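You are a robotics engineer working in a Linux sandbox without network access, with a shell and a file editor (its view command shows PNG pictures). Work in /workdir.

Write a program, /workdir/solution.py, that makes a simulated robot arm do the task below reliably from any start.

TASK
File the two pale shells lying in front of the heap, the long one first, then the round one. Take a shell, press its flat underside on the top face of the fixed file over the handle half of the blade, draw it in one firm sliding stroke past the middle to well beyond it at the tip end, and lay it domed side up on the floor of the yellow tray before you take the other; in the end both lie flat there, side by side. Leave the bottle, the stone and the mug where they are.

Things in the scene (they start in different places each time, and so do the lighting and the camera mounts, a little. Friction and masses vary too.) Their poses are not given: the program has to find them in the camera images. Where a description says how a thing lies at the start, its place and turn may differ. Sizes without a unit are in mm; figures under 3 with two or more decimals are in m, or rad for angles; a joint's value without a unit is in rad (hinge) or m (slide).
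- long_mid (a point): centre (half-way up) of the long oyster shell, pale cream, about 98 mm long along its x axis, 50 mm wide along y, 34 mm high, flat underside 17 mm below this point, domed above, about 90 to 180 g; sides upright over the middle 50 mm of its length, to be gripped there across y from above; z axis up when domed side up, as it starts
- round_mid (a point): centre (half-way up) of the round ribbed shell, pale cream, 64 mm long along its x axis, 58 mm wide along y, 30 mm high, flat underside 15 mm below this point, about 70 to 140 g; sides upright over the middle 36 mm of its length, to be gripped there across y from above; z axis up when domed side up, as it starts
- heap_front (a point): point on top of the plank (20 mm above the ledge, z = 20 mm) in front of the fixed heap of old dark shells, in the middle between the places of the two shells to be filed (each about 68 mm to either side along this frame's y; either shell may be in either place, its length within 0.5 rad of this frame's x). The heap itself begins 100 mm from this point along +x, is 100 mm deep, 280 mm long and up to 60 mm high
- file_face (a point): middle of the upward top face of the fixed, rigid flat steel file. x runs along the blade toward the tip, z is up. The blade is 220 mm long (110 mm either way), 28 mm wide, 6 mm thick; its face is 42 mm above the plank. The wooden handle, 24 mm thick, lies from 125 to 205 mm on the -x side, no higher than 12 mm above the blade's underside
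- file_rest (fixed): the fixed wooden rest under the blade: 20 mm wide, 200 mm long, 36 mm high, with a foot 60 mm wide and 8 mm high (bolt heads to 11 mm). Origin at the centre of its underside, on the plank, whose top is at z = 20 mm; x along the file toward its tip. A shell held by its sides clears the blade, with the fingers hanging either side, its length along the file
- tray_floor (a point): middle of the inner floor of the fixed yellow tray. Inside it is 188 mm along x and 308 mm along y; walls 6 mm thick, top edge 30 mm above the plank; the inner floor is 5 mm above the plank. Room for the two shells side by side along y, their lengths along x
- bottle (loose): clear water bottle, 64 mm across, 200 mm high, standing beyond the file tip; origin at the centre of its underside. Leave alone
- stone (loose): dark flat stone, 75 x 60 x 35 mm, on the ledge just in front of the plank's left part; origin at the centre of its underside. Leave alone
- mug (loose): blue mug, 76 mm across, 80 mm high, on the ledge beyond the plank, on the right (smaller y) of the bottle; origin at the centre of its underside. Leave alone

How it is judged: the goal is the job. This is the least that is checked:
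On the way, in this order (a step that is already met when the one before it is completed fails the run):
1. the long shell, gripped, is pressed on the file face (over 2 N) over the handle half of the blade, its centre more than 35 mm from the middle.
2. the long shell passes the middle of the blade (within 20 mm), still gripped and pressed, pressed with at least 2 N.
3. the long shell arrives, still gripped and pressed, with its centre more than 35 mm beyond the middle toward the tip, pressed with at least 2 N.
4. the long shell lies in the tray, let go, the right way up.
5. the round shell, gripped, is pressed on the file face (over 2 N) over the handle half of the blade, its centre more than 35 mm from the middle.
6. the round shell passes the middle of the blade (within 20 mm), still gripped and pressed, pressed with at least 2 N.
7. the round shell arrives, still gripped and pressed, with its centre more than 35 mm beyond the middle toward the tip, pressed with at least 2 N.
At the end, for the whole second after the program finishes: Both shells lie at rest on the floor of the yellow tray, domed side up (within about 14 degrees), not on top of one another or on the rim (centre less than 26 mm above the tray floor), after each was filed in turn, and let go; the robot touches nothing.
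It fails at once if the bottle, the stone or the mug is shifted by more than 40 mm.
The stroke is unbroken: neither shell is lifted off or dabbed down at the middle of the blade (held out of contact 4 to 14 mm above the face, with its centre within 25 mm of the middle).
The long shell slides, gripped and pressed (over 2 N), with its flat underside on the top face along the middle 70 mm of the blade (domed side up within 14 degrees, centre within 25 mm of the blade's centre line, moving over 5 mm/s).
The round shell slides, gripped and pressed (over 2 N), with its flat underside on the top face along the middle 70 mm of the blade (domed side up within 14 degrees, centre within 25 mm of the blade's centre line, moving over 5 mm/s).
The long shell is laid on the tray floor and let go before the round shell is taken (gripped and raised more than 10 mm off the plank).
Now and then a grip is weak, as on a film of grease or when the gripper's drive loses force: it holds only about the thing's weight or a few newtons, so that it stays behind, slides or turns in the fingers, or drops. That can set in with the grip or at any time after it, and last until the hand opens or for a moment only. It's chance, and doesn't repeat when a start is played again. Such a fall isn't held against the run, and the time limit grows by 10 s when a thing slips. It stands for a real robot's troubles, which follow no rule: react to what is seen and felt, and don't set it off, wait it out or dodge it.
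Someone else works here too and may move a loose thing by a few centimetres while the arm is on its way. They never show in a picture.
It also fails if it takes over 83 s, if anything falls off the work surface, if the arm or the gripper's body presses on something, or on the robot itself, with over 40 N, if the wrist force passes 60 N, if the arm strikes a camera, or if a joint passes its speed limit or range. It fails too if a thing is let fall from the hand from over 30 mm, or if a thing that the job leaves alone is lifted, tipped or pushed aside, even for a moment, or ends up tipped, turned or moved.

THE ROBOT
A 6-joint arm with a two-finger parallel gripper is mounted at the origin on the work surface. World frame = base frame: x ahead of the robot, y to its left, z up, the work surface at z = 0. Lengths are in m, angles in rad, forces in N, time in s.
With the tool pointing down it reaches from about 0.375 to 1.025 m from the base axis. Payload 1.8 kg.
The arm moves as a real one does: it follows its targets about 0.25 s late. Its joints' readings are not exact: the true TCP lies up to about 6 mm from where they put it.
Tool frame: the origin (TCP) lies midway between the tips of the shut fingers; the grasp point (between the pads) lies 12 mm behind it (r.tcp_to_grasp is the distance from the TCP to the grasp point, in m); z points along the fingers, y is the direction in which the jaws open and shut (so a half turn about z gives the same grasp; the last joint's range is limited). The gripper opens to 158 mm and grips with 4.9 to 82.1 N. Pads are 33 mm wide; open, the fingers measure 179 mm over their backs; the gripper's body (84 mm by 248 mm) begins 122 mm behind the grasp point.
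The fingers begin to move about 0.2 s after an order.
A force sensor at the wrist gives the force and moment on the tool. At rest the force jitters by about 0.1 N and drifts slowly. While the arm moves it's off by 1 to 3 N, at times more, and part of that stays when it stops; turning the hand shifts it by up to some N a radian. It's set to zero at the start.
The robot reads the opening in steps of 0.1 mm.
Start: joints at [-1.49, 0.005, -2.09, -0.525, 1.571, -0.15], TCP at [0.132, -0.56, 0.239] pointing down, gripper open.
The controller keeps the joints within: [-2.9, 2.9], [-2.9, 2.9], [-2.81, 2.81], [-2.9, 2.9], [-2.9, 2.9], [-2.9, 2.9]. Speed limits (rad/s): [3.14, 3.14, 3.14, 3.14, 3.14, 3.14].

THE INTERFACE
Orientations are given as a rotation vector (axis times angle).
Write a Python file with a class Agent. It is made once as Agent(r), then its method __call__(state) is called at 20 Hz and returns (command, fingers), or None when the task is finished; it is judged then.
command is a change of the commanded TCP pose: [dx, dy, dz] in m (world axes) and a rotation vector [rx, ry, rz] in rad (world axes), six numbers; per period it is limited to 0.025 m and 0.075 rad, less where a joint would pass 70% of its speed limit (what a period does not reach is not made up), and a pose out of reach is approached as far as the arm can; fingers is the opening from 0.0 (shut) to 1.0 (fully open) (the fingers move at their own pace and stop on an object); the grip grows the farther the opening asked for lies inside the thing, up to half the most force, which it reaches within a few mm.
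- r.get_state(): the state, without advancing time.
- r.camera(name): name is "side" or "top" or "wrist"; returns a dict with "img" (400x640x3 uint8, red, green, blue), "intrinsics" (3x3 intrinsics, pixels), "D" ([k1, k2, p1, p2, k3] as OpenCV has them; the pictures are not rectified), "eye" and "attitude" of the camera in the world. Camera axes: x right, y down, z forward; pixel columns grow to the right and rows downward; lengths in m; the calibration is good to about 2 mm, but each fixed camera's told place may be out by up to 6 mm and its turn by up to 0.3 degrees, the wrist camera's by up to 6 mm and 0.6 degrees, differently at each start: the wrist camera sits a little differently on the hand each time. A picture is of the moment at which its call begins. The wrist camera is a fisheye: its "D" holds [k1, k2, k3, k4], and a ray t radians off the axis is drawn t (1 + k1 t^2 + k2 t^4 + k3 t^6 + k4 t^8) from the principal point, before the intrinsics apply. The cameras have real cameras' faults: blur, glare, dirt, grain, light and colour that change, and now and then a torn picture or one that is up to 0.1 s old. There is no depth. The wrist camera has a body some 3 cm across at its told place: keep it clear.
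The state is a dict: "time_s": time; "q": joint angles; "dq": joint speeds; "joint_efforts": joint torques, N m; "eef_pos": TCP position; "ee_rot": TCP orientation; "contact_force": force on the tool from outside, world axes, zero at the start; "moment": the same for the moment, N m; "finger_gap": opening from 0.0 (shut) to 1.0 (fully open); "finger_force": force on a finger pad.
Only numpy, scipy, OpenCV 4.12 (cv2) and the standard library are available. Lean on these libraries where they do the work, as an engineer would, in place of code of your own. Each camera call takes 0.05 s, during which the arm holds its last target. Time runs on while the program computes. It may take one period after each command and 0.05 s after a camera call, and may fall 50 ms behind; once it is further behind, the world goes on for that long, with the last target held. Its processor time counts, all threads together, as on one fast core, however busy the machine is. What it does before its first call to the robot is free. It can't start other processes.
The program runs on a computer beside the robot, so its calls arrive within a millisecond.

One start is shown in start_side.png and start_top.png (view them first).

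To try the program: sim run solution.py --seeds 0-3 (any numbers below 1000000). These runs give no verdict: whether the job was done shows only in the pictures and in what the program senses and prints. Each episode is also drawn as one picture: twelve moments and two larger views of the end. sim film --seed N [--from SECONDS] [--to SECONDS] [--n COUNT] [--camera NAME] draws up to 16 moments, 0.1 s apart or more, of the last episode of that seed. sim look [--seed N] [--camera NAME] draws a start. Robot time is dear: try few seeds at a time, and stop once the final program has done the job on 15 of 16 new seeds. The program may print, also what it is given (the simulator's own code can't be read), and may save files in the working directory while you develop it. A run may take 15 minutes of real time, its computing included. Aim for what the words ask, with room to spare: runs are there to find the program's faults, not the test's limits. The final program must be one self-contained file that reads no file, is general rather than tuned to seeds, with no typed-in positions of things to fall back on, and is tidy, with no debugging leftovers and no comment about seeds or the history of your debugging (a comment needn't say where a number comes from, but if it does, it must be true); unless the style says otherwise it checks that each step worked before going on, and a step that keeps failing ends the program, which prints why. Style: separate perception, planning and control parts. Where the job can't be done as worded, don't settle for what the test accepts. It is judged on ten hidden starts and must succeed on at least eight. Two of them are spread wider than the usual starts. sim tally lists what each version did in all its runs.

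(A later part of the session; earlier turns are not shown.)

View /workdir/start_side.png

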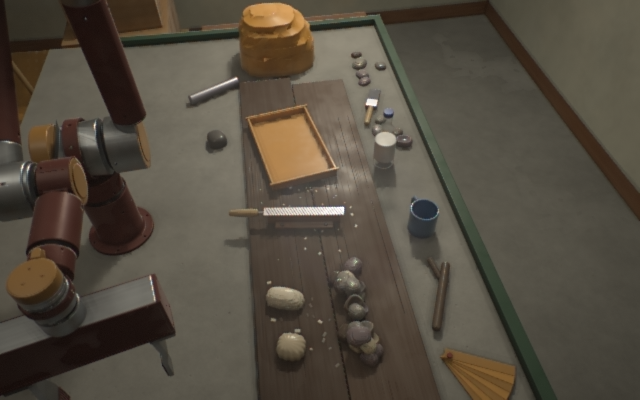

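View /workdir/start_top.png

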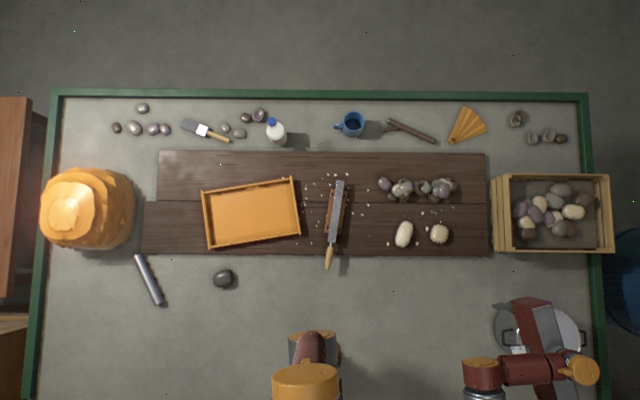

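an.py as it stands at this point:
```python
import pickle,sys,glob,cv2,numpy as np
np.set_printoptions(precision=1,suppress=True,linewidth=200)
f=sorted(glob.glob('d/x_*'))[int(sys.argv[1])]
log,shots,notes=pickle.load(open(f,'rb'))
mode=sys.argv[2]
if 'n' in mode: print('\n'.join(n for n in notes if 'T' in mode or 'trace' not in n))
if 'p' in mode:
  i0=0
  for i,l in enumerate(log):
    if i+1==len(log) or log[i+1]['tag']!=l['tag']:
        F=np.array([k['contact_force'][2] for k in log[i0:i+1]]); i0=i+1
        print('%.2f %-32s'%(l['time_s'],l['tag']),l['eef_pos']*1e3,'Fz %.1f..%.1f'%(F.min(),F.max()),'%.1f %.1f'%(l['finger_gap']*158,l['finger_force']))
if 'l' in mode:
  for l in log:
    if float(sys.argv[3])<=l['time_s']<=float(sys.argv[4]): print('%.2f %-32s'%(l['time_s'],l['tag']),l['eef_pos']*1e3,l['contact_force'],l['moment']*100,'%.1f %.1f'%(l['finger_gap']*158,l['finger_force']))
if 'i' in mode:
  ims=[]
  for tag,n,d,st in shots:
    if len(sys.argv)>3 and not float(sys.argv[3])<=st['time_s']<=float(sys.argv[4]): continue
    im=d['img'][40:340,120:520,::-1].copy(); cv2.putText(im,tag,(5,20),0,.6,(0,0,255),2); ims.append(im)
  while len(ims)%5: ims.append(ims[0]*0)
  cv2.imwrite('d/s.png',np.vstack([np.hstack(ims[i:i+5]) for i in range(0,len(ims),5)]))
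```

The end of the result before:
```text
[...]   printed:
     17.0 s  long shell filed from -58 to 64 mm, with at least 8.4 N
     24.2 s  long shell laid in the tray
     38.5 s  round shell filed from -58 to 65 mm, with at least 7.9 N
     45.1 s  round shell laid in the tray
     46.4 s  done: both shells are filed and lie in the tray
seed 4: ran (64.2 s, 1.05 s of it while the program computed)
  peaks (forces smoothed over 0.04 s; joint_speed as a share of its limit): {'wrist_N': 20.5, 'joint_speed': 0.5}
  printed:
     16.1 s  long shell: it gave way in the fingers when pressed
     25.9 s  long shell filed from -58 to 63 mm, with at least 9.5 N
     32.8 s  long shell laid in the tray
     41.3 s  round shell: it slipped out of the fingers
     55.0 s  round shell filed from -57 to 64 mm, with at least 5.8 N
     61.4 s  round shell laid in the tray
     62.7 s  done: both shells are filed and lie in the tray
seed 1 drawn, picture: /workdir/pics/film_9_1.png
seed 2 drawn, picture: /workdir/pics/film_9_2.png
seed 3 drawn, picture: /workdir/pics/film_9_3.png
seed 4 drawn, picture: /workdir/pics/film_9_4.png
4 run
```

```bash
cd /workdir; python3 an.py -1 npi; python3 an.py -1 l 14.8 16.6; python3 an.py -1 l 40 41.8
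```

View /workdir/d/s.png

View /workdir/pics/film_9_4.png

```text
1.1 survey  (None, array([ 0.518,  0.076, -0.25 ]), array([0.486, 0.35 , 0.   ]), [array([ 0.446, -0.148,  0.8  ]), array([ 0.494, -0.28 ,  0.   ])], 7)
4.4 refine_file  (True, array([ 0.5288,  0.0748, -0.24  ]), array([0.486, 0.35 , 0.   ]), [array([ 0.446, -0.148,  0.8  ]), array([ 0.494, -0.28 ,  0.   ])], 7)
6.6 find_shell long shell (True, Lying(pose=array([ 0.4525, -0.1518,  0.8051]), level=0.02))
7.8 shell_offset long shell [-0.0001 -0.0001]
10.2 shell_offset long shell [-0.0002  0.0001]
10.9 shell_offset long shell [-0.0005  0.0011]
14.1 shell_offset long shell [0.0004 0.0001]
18.2 find_shell long shell (True, Lying(pose=array([ 0.4711,  0.0878, -0.2525]), level=0.062))
19.1 shell_offset long shell [-0.0002 -0.    ]
21.0 shell_offset long shell [-0.0009 -0.0007]
21.6 shell_offset long shell [-0.0007 -0.0002]
25.9 shell_offset long shell [-0.001  -0.0001]
32.9 still_there long shell True
36.1 find_shell round shell (True, Lying(pose=array([ 0.5028, -0.2884,  0.5345]), level=0.02))
37.5 shell_offset round shell [0.0001 0.0007]
40.0 shell_offset round shell [-0.      0.0007]
40.7 shell_offset round shell [ 0.0003 -0.0002]
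42.8 find_shell round shell (True, Lying(pose=array([ 0.5031, -0.2885,  0.5451]), level=0.02))
43.9 shell_offset round shell [-0.0001  0.    ]
46.5 shell_offset round shell [-0.0003  0.0001]
47.1 shell_offset round shell [-0.0001 -0.0001]
50.8 shell_offset round shell [ 0.0002 -0.0004]
55.0 shell_offset round shell [-0.0002 -0.0006]
61.4 still_there round shell True
62.8 still_there long shell True
62.8 still_there round shell True
3.57 survey/move                      [473.3  53.3 185.5] Fz -1.3..1.7 158.0 0.0
3.72 survey/settle/wait               [481.6  70.  183.7] Fz -0.7..0.7 158.0 0.0
4.22 survey/settle                    [488.7  80.7 181.4] Fz -0.4..0.2 158.0 0.0
5.75 locate/look_down/move            [ 457.2 -117.9  126.8] Fz -1.1..1.4 158.0 0.0
5.90 locate/look_down/settle/wait     [ 453.6 -135.1  121.7] Fz -0.6..0.8 158.0 0.0
6.50 locate/look_down/settle          [ 446.7 -147.4  115.4] Fz -0.6..0.2 158.0 0.0
7.10 take/move                        [ 449.5 -150.    91.6] Fz -0.4..1.3 86.9 0.0
7.25 take/settle/wait                 [ 450.5 -150.9   78.5] Fz -0.8..-0.5 82.3 0.0
7.50 take/settle                      [ 452.1 -151.8   71.5] Fz -0.3..-0.0 82.0 0.0
7.65 take/resting_force               [ 452.4 -152.    70.6] Fz -0.0..0.1 82.0 0.0
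9.65 take/lower                       [ 452.3 -151.9   23.9] Fz -0.4..4.8 82.0 3.4
9.80 take/settle/wait                 [ 452.3 -152.    23.7] Fz 12.9..19.3 81.9 6.5
10.15 take/settle                      [ 451.4 -151.3   26.9] Fz -0.1..0.3 82.0 0.0
10.35 take/resting_force               [ 451.3 -151.2   27.7] Fz -0.2..0.1 82.0 0.0
10.70 take/set_opening/wait            [ 451.2 -151.2   28. ] Fz -0.1..0.0 63.5 0.0
10.80 take/set_opening                 [ 451.7 -151.5   28.2] Fz -1.1..0.2 49.9 40.9
11.60 file/carry/move_z/move           [ 452.5 -151.9   73.6] Fz -2.4..-0.9 49.9 21.2
11.70 file/carry                       [ 452.7 -152.    83.4] Fz -1.5..-1.3 49.9 21.2
13.10 file/carry/move                  [470.3  53.4  98.7] Fz -2.6..-0.5 49.9 21.2
13.25 file/carry/settle/wait           [471.   71.6  98.5] Fz -2.2..-1.7 49.9 21.2
13.80 file/carry/settle                [470.4  87.   96.1] Fz -1.6..-1.0 49.9 21.2
13.95 file/carry/resting_force         [470.3  87.6  95.9] Fz -1.5..-1.5 49.9 21.2
15.25 file/set_down/lower              [471.3  87.9  70.1] Fz -2.1..2.0 49.9 21.2
16.05 file/press/pressing_step         [469.8  88.   67.3] Fz 1.2..2.3 49.9 21.2
16.10 recover                          [469.8  88.   67.1] Fz 2.0..2.0 49.9 21.2
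16.45 recover/let_go/set_opening/wait  [469.3  87.7  66. ] Fz -0.3..3.4 68.4 0.0
16.65 recover/let_go/set_opening       [469.5  87.8  66.1] Fz -0.4..0.4 81.9 0.0
17.20 locate/look_down/move_z/move     [468.5  87.8  88.9] Fz -1.0..1.1 82.0 0.0
17.55 locate/look_down/move            [468.8  87.8 115.2] Fz -0.7..1.0 100.6 0.0
17.70 locate/look_down/settle/wait     [469.5  87.8 124.7] Fz 0.1..0.5 144.0 0.0
18.10 locate/look_down/settle          [468.8  87.8 130.9] Fz -0.2..0.7 158.0 0.0
18.50 take/move                        [470.4  88.3 130.1] Fz -0.2..0.9 139.5 0.0
18.65 take/settle/wait                 [473.1  88.3 124.6] Fz 0.2..0.7 96.0 0.0
18.85 take/settle                      [471.5  88.3 118.4] Fz -0.4..-0.1 82.3 0.0
19.00 take/resting_force               [471.5  88.2 117.3] Fz 0.2..0.3 82.0 0.0
20.65 take/lower                       [471.3  88.1  77.8] Fz -0.1..0.6 82.0 0.0
20.80 take/settle/wait                 [471.1  88.1  73.9] Fz -0.1..0.1 82.0 0.0
20.90 take/settle                      [471.2  88.1  72.5] Fz -0.0..0.1 82.0 0.0
21.10 take/resting_force               [471.3  88.1  71.5] Fz -0.0..0.2 82.0 0.0
21.45 take/set_opening/wait            [471.2  88.1  71.1] Fz 0.1..0.3 63.5 0.0
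21.55 take/set_opening                 [471.2  88.1  71. ] Fz 0.4..1.5 49.9 40.9
22.15 file/press/pressing_step         [472.2  88.1  71. ] Fz 0.7..5.3 49.9 40.9
22.85 file/slide/pressing_step         [472.6  88.1  71. ] Fz 6.1..8.2 49.9 40.9
23.10 file/press/pressing_step         [472.6  88.1  71. ] Fz 6.0..8.4 49.9 40.9
25.85 file/slide/pressing_step         [590.8  63.   71.6] Fz 9.5..21.1 49.9 40.9
26.35 lay/carry/move_z/move            [584.5  62.9  73.3] Fz -3.9..12.7 49.9 40.9
26.45 lay/carry                        [587.4  61.4  82.5] Fz -3.2..-1.1 49.9 40.9
28.35 lay/carry/move                   [493.9 384.   99.2] Fz -2.9..0.1 49.9 40.9
28.50 lay/carry/settle/wait            [489.6 399.6  98.2] Fz -2.1..-1.0 49.9 40.9
28.90 lay/carry/settle                 [487.1 409.4  97.5] Fz -1.7..-1.2 49.9 40.9
29.05 lay/carry/resting_force          [486.9 409.9  97.6] Fz -1.6..-1.4 49.9 40.9
31.15 lay/set_down/lower               [487.9 411.1  35.7] Fz -1.9..4.2 49.9 40.9
31.50 lay/let_go/set_opening/wait      [487.1 410.3  33.9] Fz -1.1..7.8 68.5 0.0
31.70 lay/let_go/set_opening           [486.7 410.2  33.8] Fz -0.4..0.9 81.9 0.0
32.40 move_z/move                      [485.8 409.7  85.7] Fz -2.0..0.7 82.0 0.0
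32.55 settle/wait                      [486.4 410.1 103.3] Fz -0.7..0.8 82.0 0.0
32.75 settle                           [486.2 409.9 111.8] Fz 0.4..1.2 82.0 0.0
35.45 locate/look_down/move            [ 494.2 -252.   118.7] Fz -2.0..2.0 158.0 0.0
35.60 locate/look_down/settle/wait     [ 493.9 -268.5  116.9] Fz 0.0..0.4 158.0 0.0
36.05 locate/look_down/settle          [ 494.  -279.   115.6] Fz -0.3..0.2 158.0 0.0
36.85 take/move                        [ 498.1 -284.5   86.2] Fz -0.7..0.8 90.0 0.0
37.00 take/settle/wait                 [ 499.4 -286.    77.7] Fz -1.1..-0.1 90.0 0.0
37.30 take/settle                      [ 502.  -288.3   73.9] Fz -1.0..-0.1 90.0 0.0
37.45 take/resting_force               [ 502.5 -288.7   74. ] Fz -0.1..-0.0 90.0 0.0
39.75 take/lower                       [ 503.  -289.    24.4] Fz -0.4..6.8 90.0 3.5
39.90 take/settle/wait                 [ 503.  -289.    24.3] Fz 11.6..12.4 89.8 6.3
39.95 take/settle                      [ 503.  -289.    24.3] Fz 7.0..7.0 90.0 3.5
40.15 take/resting_force               [ 502.3 -288.4   25.9] Fz -0.5..0.0 90.0 0.0
40.50 take/set_opening/wait            [ 502.2 -288.4   28.6] Fz -0.2..0.1 71.5 0.0
40.60 take/set_opening                 [ 502.1 -288.3   28.7] Fz -0.4..0.5 57.9 41.0
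41.25 file/carry/move_z/move           [ 503.1 -289.1   57.6] Fz -1.9..-0.3 53.0 0.0
41.60 recover/let_go/set_opening/wait  [ 503.2 -289.1   86. ] Fz -0.1..0.9 68.5 0.0
41.80 recover/let_go/set_opening       [ 502.7 -288.7   88.3] Fz -0.1..0.2 89.6 0.0
42.25 locate/look_down/move_z/move     [ 502.8 -288.8   99.8] Fz -1.2..-0.0 90.0 0.0
42.40 locate/look_down/move            [ 503.5 -289.3  109. ] Fz 0.3..0.5 90.0 0.0
42.55 locate/look_down/settle/wait     [ 503.5 -289.3  112.8] Fz -0.2..0.3 96.5 0.0
42.70 locate/look_down/settle          [ 503.5 -289.4  114. ] Fz -0.1..0.1 137.2 0.0
43.25 take/move                        [ 505.4 -290.9   99.6] Fz -1.0..1.4 98.0 0.0
43.40 take/settle/wait                 [ 503.1 -289.4   84.6] Fz -1.0..-0.6 90.4 0.0
43.65 take/settle                      [ 503.2 -289.6   77.2] Fz -0.5..0.0 90.0 0.0
43.80 take/resting_force               [ 503.2 -289.6   76.2] Fz -0.2..-0.1 90.0 0.0
46.20 take/lower                       [ 503.3 -288.9   24.4] Fz -0.5..6.5 90.0 3.8
46.35 take/settle/wait                 [ 503.4 -288.9   24.3] Fz 10.9..13.9 90.0 5.6
46.40 take/settle                      [ 503.4 -288.9   24.4] Fz 2.1..2.1 90.0 1.1
46.60 take/resting_force               [ 502.6 -288.4   26.8] Fz -0.8..0.1 90.0 0.0
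46.95 take/set_opening/wait            [ 502.5 -288.3   29.4] Fz -0.2..0.0 71.5 0.0
47.05 take/set_opening                 [ 502.5 -288.2   29.5] Fz -0.4..-0.2 58.0 40.9
47.85 file/carry/move_z/move           [ 503.7 -289.1   76.3] Fz -2.1..-0.4 58.0 40.9
47.95 file/carry                       [ 504.  -289.3   86.2] Fz -0.3..-0.2 58.0 40.9
49.90 file/carry/move                  [473.5  60.9  99.1] Fz -2.5..0.6 58.0 40.9
50.05 file/carry/settle/wait           [471.1  76.8  99.1] Fz -1.2..-1.0 58.0 40.9
50.55 file/carry/settle                [471.1  87.1  99.5] Fz -2.1..-0.9 58.0 40.9
50.70 file/carry/resting_force         [471.1  87.4  99. ] Fz -1.4..-1.2 58.0 40.9
52.15 file/set_down/lower              [472.1  87.7  71.2] Fz -1.4..4.6 58.0 40.9
52.20 file/press/pressing_step         [472.8  87.8  71.2] Fz 7.8..7.8 58.0 40.9
54.95 file/slide/pressing_step         [591.5  62.7  71.7] Fz 4.5..11.7 58.0 40.9
55.45 lay/carry/move_z/move            [584.9  61.9  73.9] Fz -3.7..11.0 58.0 40.9
55.55 lay/carry                        [588.1  60.7  83.8] Fz -2.1..-0.9 58.0 40.9
56.85 lay/carry/move                   [501.  247.6  97.9] Fz -2.5..0.7 58.0 40.9
57.00 lay/carry/settle/wait            [492.1 266.4  98.3] Fz -1.8..-0.8 58.0 40.9
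57.40 lay/carry/settle                 [486.7 278.5  99.1] Fz -1.4..-0.7 58.0 40.9
57.55 lay/carry/resting_force          [486.4 279.1  99.2] Fz -1.3..-1.0 58.0 40.9
59.70 lay/set_down/lower               [487.7 280.2  35.7] Fz -1.6..4.7 58.0 40.9
60.05 lay/let_go/set_opening/wait      [486.5 279.5  33.9] Fz -1.1..7.4 76.5 0.0
60.25 lay/let_go/set_opening           [485.5 279.4  33.8] Fz -0.7..0.3 89.8 0.0
60.95 move_z/move                      [484.7 278.9  85.4] Fz -1.2..0.3 90.0 0.0
61.10 settle/wait                      [485.2 279.2 102.9] Fz -0.7..0.8 90.0 0.0
61.30 settle                           [485.4 279.3 112. ] Fz 0.0..0.9 90.0 0.0
62.15 check_tray/move                  [487.2 328.7 174.8] Fz -1.7..0.2 158.0 0.0
62.30 check_tray/settle/wait           [487.1 341.3 190.4] Fz 0.4..0.6 158.0 0.0
62.65 check_tray/settle                [486.  348.5 199.2] Fz -0.3..0.4 158.0 0.0
62.70                                  [486.  348.7 199.6] Fz 0.0..0.0 158.0 0.0
14.80 file/set_down/lower              [470.7  87.8  77.5] [ 1.3 -1.2 -1.3] [ 0.7 -7.9  1.3] 49.9 21.2
14.85 file/set_down/lower              [470.5  87.8  76. ] [ 1.4 -1.  -1.6] [ 0.9 -5.2  1.3] 49.9 21.2
14.90 file/set_down/lower              [470.5  87.8  74.8] [ 1.6 -0.6 -2. ] [ 1.3 -6.8  2.2] 49.9 21.2
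14.95 file/set_down/lower              [470.5  87.8  73.9] [ 1.3 -0.7 -1.4] [ 0.9 -6.4  2.4] 49.9 21.2
15.00 file/set_down/lower              [470.6  87.8  73. ] [ 1.4 -0.9 -1.5] [ 1.6 -7.6  1.7] 49.9 21.2
15.05 file/set_down/lower              [470.6  87.8  72.3] [ 1.4 -0.9 -1.6] [ 0.9 -7.1  1.8] 49.9 21.2
15.10 file/set_down/lower              [470.6  87.8  71.6] [ 1.4 -0.7 -1.6] [ 0.2 -6.2  2.3] 49.9 21.2
15.15 file/set_down/lower              [470.5  87.8  70.9] [ 1.5 -0.7 -1.7] [ 1.1 -7.6  2. ] 49.9 21.2
15.20 file/set_down/lower              [470.6  87.8  70.2] [ 0.3 -1.1  1. ] [ 1.3 17.4  2.5] 49.9 21.3
15.25 file/set_down/lower              [471.3  87.9  70.1] [ 1.1 -1.   2. ] [2.9 8.  2.2] 49.9 21.2
15.30 file/press/pressing_step         [471.8  87.9  69.9] [ 1.5 -0.6  2.1] [ 3.3 -0.2  2. ] 49.9 21.2
15.35 file/press/pressing_step         [471.7  87.9  69.4] [ 2.  -1.   1.6] [  8.8 -18.7   2.5] 49.9 21.2
15.40 file/press/pressing_step         [471.6  87.9  69.3] [ 1.9 -0.9  1.2] [  6.2 -20.2   0.7] 49.9 21.2
15.45 file/press/pressing_step         [471.6  87.9  69.3] [ 1.6 -0.7  2.3] [  4.8 -12.    1.4] 49.9 21.2
15.50 file/press/pressing_step         [471.5  87.9  69.3] [ 1.9 -0.7  2. ] [  6.4 -21.2   1.2] 49.9 21.2
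15.55 file/press/pressing_step         [471.5  87.9  69.3] [ 1.9 -0.8  2.1] [  5.8 -23.    0.4] 49.9 21.2
15.60 file/press/pressing_step         [471.4  87.9  69.2] [ 2.  -0.6  2.2] [  5.3 -22.    1.5] 49.9 21.2
15.65 file/press/pressing_step         [471.3  87.9  69.2] [ 2.  -0.7  2. ] [  7.7 -23.8   1.3] 49.9 21.2
15.70 file/press/pressing_step         [471.2  87.9  69.1] [ 1.9 -0.7  2.1] [  7.5 -21.6   0.4] 49.9 21.2
15.75 file/press/pressing_step         [471.   87.9  69. ] [ 1.8 -0.6  2.1] [  7.7 -21.8   1. ] 49.9 21.2
15.80 file/press/pressing_step         [471.   87.9  69. ] [ 1.8 -0.6  2.3] [  6.1 -22.    0.9] 49.9 21.2
15.85 file/press/pressing_step         [470.8  87.9  68.7] [ 2.  -0.7  2.2] [  9.7 -24.2   1.5] 49.9 21.2
15.90 file/press/pressing_step         [470.5  88.   68.3] [ 1.9 -0.8  2.2] [ 10.3 -22.    0.7] 49.9 21.2
15.95 file/press/pressing_step         [470.3  88.   67.9] [ 1.9 -0.6  1.8] [ 12.6 -21.7   1.3] 49.9 21.2
16.00 file/press/pressing_step         [470.   88.   67.6] [ 1.9 -0.7  2.1] [ 14.1 -20.7   0. ] 49.9 21.2
16.05 file/press/pressing_step         [469.8  88.   67.3] [ 1.6 -0.5  1.8] [ 13.5 -19.5   1.4] 49.9 21.2
16.10 recover                          [469.8  88.   67.1] [ 1.4 -0.5  2. ] [ 15.  -11.3   1.6] 49.9 21.2
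16.15 recover/let_go/set_opening/wait  [469.8  88.   66.9] [ 1.3 -0.5  2.2] [14.5 -5.6  0.6] 49.9 21.2
16.20 recover/let_go/set_opening/wait  [469.8  88.   66.8] [ 1.1 -0.4  2. ] [15.4 -4.   0.1] 49.9 21.2
16.25 recover/let_go/set_opening/wait  [469.9  88.   66.7] [ 0.3 -0.6  3.3] [12.6 18.7  1.4] 49.9 41.1
16.30 recover/let_go/set_opening/wait  [470.   88.   66.7] [ 0.4 -0.7  3.4] [10.9 22.3  2.4] 49.9 41.0
16.35 recover/let_go/set_opening/wait  [470.   88.   66.7] [ 0.4 -0.7  3.4] [13.  23.2  2.8] 49.9 41.1
16.40 recover/let_go/set_opening/wait  [469.7  87.8  66.4] [ 1.4 -0.9  0.1] [ 0.3 -7.3  0.8] 56.4 0.0
16.45 recover/let_go/set_opening/wait  [469.3  87.7  66. ] [ 0.9 -0.9 -0.3] [-3.1 -1.9  1.9] 68.4 0.0
16.50 recover/let_go/set_opening       [469.6  87.9  66.2] [ 1.5 -0.6  0.3] [ 2.9 -9.   0.6] 77.3 0.0
16.55 recover/let_go/set_opening       [469.8  87.7  66.3] [ 1.6 -1.2  0.4] [ 0.  -9.1  0.8] 80.4 0.0
16.60 recover/let_go/set_opening       [469.5  87.9  66.1] [ 1.4 -0.9 -0.2] [ 2.6 -5.5  0.8] 81.5 0.0
40.00 take/resting_force               [ 503.1 -289.1   24.5] [ 2.4 -0.1  0. ] [ 1.4 -8.8  1.2] 90.0 0.0
40.10 take/resting_force               [ 502.6 -288.6   25.4] [ 2.2 -0.   0. ] [ 5.4 -9.   2.7] 90.0 0.0
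40.15 take/resting_force               [ 502.3 -288.4   25.9] [ 2.4 -0.1 -0.5] [ 3.6 -9.5  2.6] 90.0 0.0
40.20 take/set_opening/wait            [ 502.2 -288.5   26.6] [ 2.  -0.3 -0.1] [ 1.7 -8.   2. ] 90.0 0.0
40.25 take/set_opening/wait            [ 502.4 -288.5   27.2] [ 2.8  0.  -0.2] [  3.8 -11.3   2.6] 90.0 0.0
40.30 take/set_opening/wait            [ 502.3 -288.4   27.7] [ 2.5 -0.2  0.1] [ 4.8 -9.2  2. ] 90.0 0.0
40.35 take/set_opening/wait            [ 502.2 -288.4   28. ] [ 2.4 -0.3 -0. ] [ 2.3 -9.7  2. ] 90.0 0.0
40.40 take/set_opening/wait            [ 502.2 -288.4   28.3] [ 2.5 -0.1 -0.2] [ 2.4 -8.7  1.9] 90.0 0.0
40.45 take/set_opening/wait            [ 502.3 -288.3   28.5] [ 2.4 -0.1  0.1] [ 5.2 -9.8  3.2] 83.5 0.0
40.50 take/set_opening/wait            [ 502.2 -288.4   28.6] [ 2.4 -0.5 -0.1] [ 2.6 -8.1  3. ] 71.5 0.0
40.55 take/set_opening                 [ 502.1 -288.3   28.7] [1.9 0.4 0.5] [18.1  7.9  3.9] 58.6 0.4
40.60 take/set_opening                 [ 502.1 -288.3   28.7] [ 2.5 -0.2 -0.4] [ -1.6 -12.6   3.5] 57.9 41.0
40.65 file/carry/move_z/move           [ 502.1 -288.2   28.7] [ 2.6 -0.3 -0.6] [  0.5 -12.7   3.3] 57.9 41.0
40.75 file/carry/move_z/move           [ 502.  -288.3   28.8] [ 2.6 -0.5 -1. ] [ -0.  -10.5   2.6] 57.9 23.1
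40.80 file/carry/move_z/move           [ 502.  -288.2   28.8] [ 2.3 -0.3 -0.9] [ -0.2 -12.5   5.1] 58.0 8.7
40.85 file/carry/move_z/move           [ 501.8 -288.    28.9] [ 2.6 -0.3 -1.2] [  0.9 -13.5   2.7] 58.0 7.7
40.90 file/carry/move_z/move           [ 501.5 -287.8   29.5] [ 2.6 -0.3 -1.4] [ -0.  -11.8   2.6] 58.0 7.6
40.95 file/carry/move_z/move           [ 501.2 -287.6   30.8] [ 2.2  0.  -1.9] [ 2.1 -7.4  2.9] 58.0 7.6
41.00 file/carry/move_z/move           [ 501.4 -287.7   33.3] [ 2.1 -0.  -1.7] [ 4.7 -8.8  2.3] 58.0 7.6
41.05 file/carry/move_z/move           [ 501.8 -288.    36.8] [ 2.   0.2 -1.6] [ 4.  -8.9  2.3] 58.0 7.6
41.10 file/carry/move_z/move           [ 502.2 -288.4   41.2] [ 2.2  0.2 -1.9] [ 2.3 -9.3  1.3] 58.0 7.6
41.15 file/carry/move_z/move           [ 502.5 -288.6   46.2] [ 1.9  0.1 -1.5] [ 3.5 -8.4  2. ] 58.0 7.6
41.20 file/carry/move_z/move           [ 502.7 -288.8   51.6] [ 1.8 -0.2 -1.3] [ 4.  -9.5  3.1] 57.8 7.5
41.25 file/carry/move_z/move           [ 503.1 -289.1   57.6] [ 3.  -0.1 -0.3] [  3.6 -10.3   2.9] 53.0 0.0
41.30 recover/let_go/set_opening/wait  [ 503.5 -289.3   63.8] [ 3.1 -0.1  0.4] [  2.4 -11.    2.7] 51.0 0.0
41.35 recover/let_go/set_opening/wait  [ 503.6 -289.4   69.7] [ 3.3 -0.9  0.7] [ 3.4 -7.6  3.4] 50.3 0.0
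41.40 recover/let_go/set_opening/wait  [ 503.8 -289.6   75.2] [ 2.3 -0.3  0.9] [ 3.9 -7.9  1.4] 50.2 0.0
41.45 recover/let_go/set_opening/wait  [ 504.1 -289.7   79.8] [ 2.9 -0.3  0.9] [  1.9 -11.4   2.6] 50.0 0.0
41.50 recover/let_go/set_opening/wait  [ 504.  -289.8   83. ] [ 2.4 -0.3  0.6] [ 3.1 -8.8  3.6] 50.0 0.0
41.55 recover/let_go/set_opening/wait  [ 503.6 -289.5   84.9] [ 2.5 -0.3  0.5] [ 2.  -9.8  2.5] 56.6 0.0
41.60 recover/let_go/set_opening/wait  [ 503.2 -289.1   86. ] [ 2.1  0.2 -0.1] [ 3.8 -9.8  1.6] 68.5 0.0
41.65 recover/let_go/set_opening       [ 502.9 -288.8   86.8] [2.3 0.3 0.2] [ 3.  -9.2  2.7] 81.3 0.0
41.70 recover/let_go/set_opening       [ 502.7 -288.8   87.5] [ 2.2 -0.1 -0.1] [ 3.3 -9.1  4. ] 87.0 0.0
41.75 recover/let_go/set_opening       [ 502.6 -288.7   87.9] [ 2.2 -0.   0.2] [ 2.4 -9.5  2.8] 88.9 0.0
41.80 recover/let_go/set_opening       [ 502.7 -288.7   88.3] [ 2.5 -0.1 -0. ] [ 3.6 -9.6  3.6] 89.6 0.0
```

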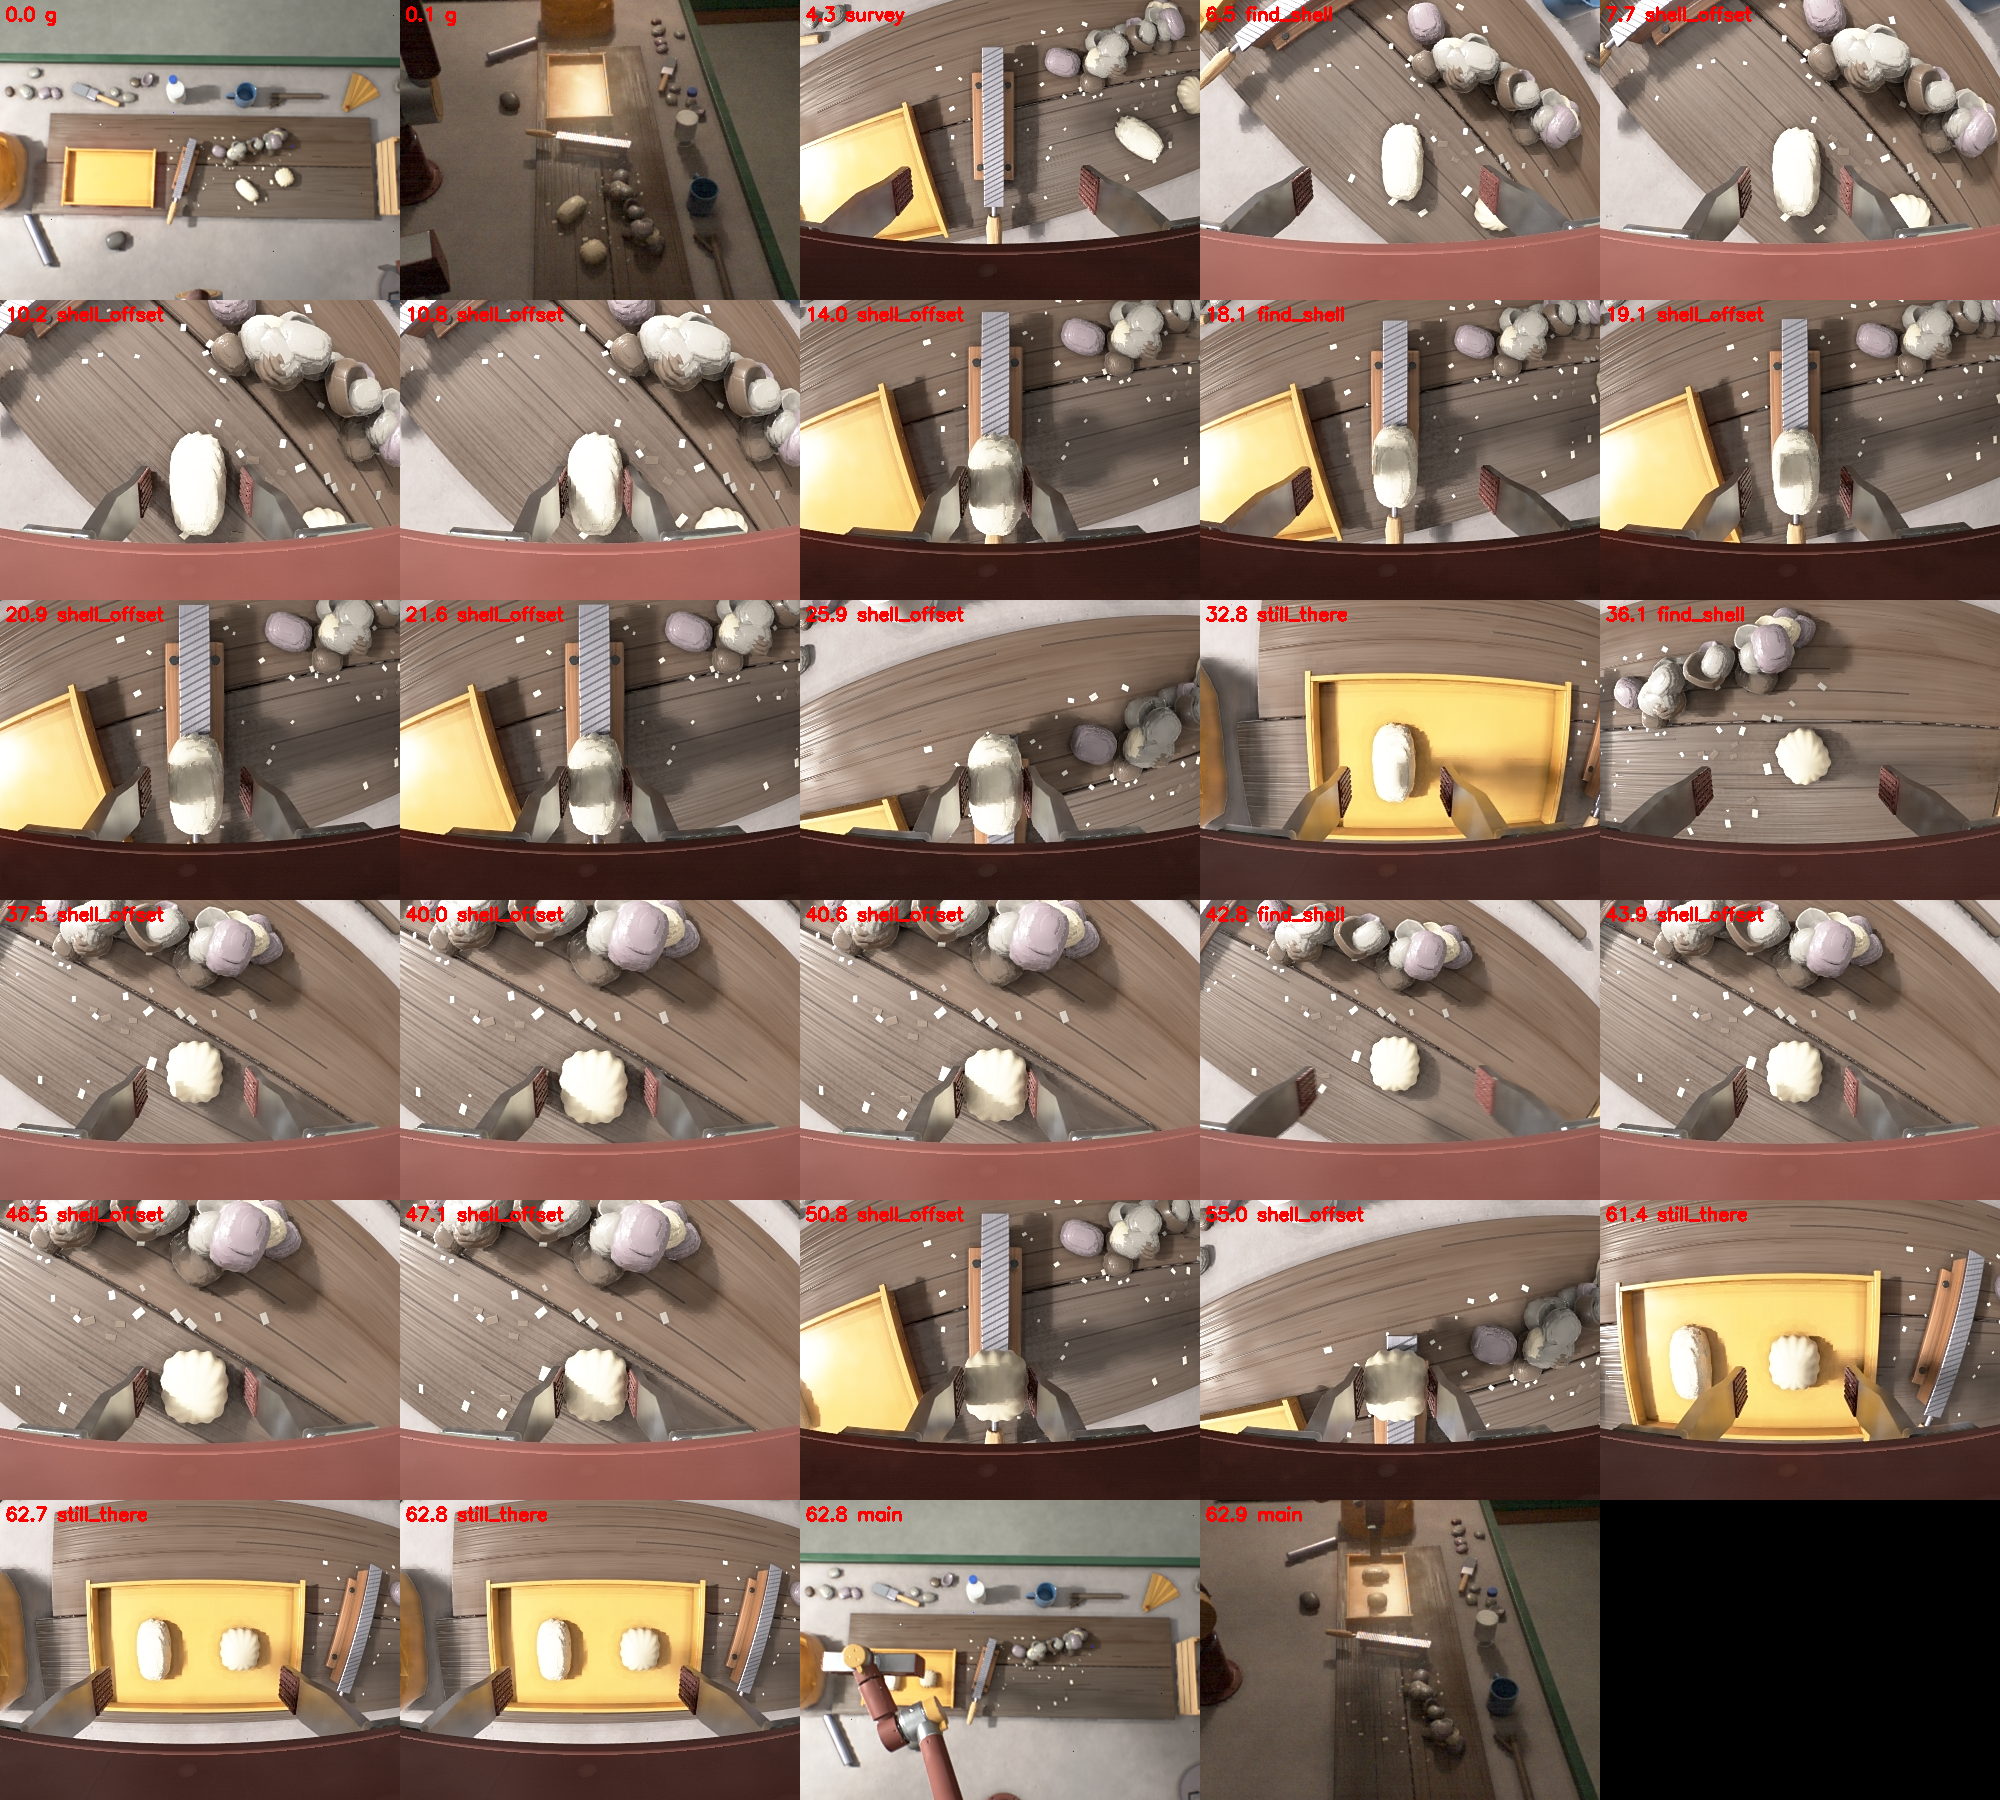

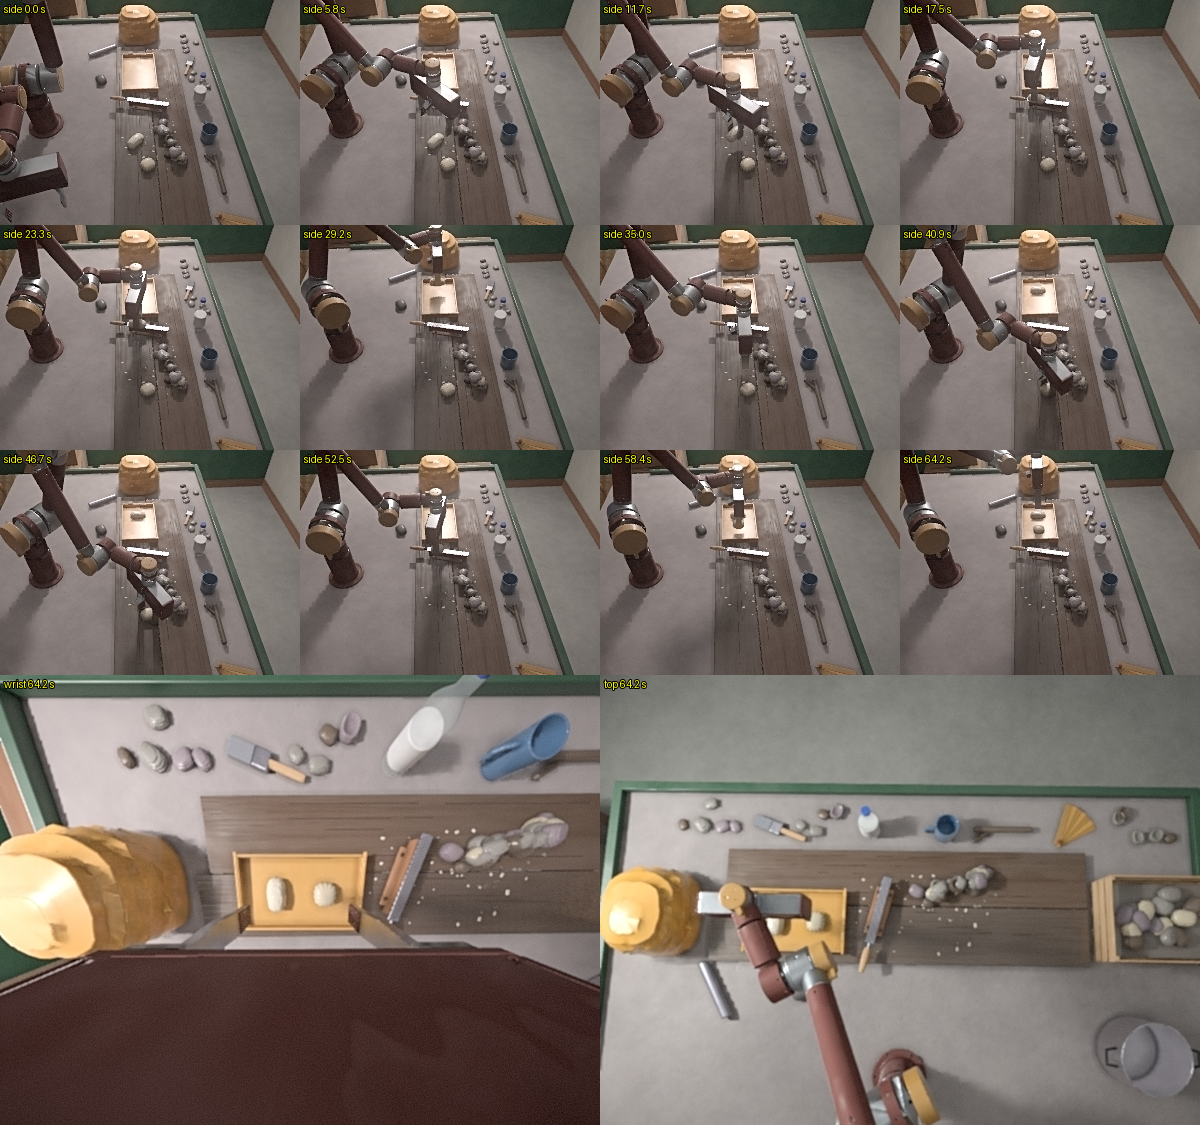

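```bash
cd /workdir; cat > fp.py <<'E'
import pickle,sys,glob,numpy as np
for f in sorted(glob.glob('d/x_*'))[-int(sys.argv[1]):]:
    log,shots,notes=pickle.load(open(f,'rb'))
    run=[]
    for l in log:
        if 'pressing' in l['tag']: run.append(l)
        elif run:
            print(' '.join('%.0f'%k['contact_force'][2] for k in run[::2]),'| dz %.1f %.1f'%tuple(1e3*(g([k['eef_pos'][2] for k in run])-run[0]['eef_pos'][2]) for g in(min,max)),'ff %.0f'%min(k['finger_force'] for k in run)); run=[]
    print([ '%.1f'%(l['eef_pos'][2]*1e3) for l,m in zip(log,log[1:]) if 'lower' in l['tag'] and 'lower' not in m['tag']],[n.split('shell ')[-1] for n in notes if 'shell_offset' in n][2])
E
python3 fp.py 4
```

```text
8 7 7 7 8 7 7 8 8 9 9 9 10 10 11 10 10 11 10 11 12 11 11 11 11 11 10 11 | dz -0.0 0.7 ff 41
8 7 7 7 8 7 7 7 8 9 9 10 10 10 11 10 11 11 11 11 11 11 11 12 11 11 11 11 | dz -0.0 0.7 ff 41
['24.2', '70.5', '34.7', '23.7', '70.2', '34.0'] [-0.0005  0.0012]
5 5 5 5 5 6 6 9 13 17 22 18 13 12 12 11 11 11 11 10 11 11 11 11 10 11 11 11 12 12 11 11 11 11 11 | dz -0.1 0.5 ff 41
10 7 8 7 10 7 8 8 9 10 10 11 11 12 12 12 11 12 12 12 12 12 12 12 12 12 12 12 | dz 0.0 0.6 ff 41
['24.4', '69.7', '35.0', '24.3', '70.0', '35.1'] [-0.0018  0.0053]
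5 5 6 5 6 6 6 6 7 8 12 20 17 13 11 11 11 11 11 11 11 10 11 11 11 11 11 11 12 12 11 11 11 11 11 11 | dz -0.0 0.6 ff 41
9 7 8 7 9 7 7 7 8 9 9 10 11 10 11 11 11 11 12 12 12 12 12 11 11 11 11 11 | dz 0.0 0.6 ff 41
['24.1', '70.0', '35.3', '24.1', '70.0', '34.8'] [-0.0006  0.    ]
2 1 2 2 2 2 2 2 | dz -2.6 0.0 ff 21
1 1 1 3 4 5 8 8 8 7 6 6 6 6 6 9 11 14 21 18 14 13 13 11 12 12 11 11 12 12 12 12 13 13 12 13 13 13 12 12 12 13 13 | dz -0.0 0.6 ff 41
8 6 6 6 5 5 5 5 7 8 9 9 10 10 11 10 10 11 11 11 11 11 12 11 11 11 11 11 | dz 0.0 0.5 ff 41
['23.9', '70.1', '77.8', '35.7', '24.4', '24.4', '71.2', '35.7'] [-0.0005  0.0011]
```

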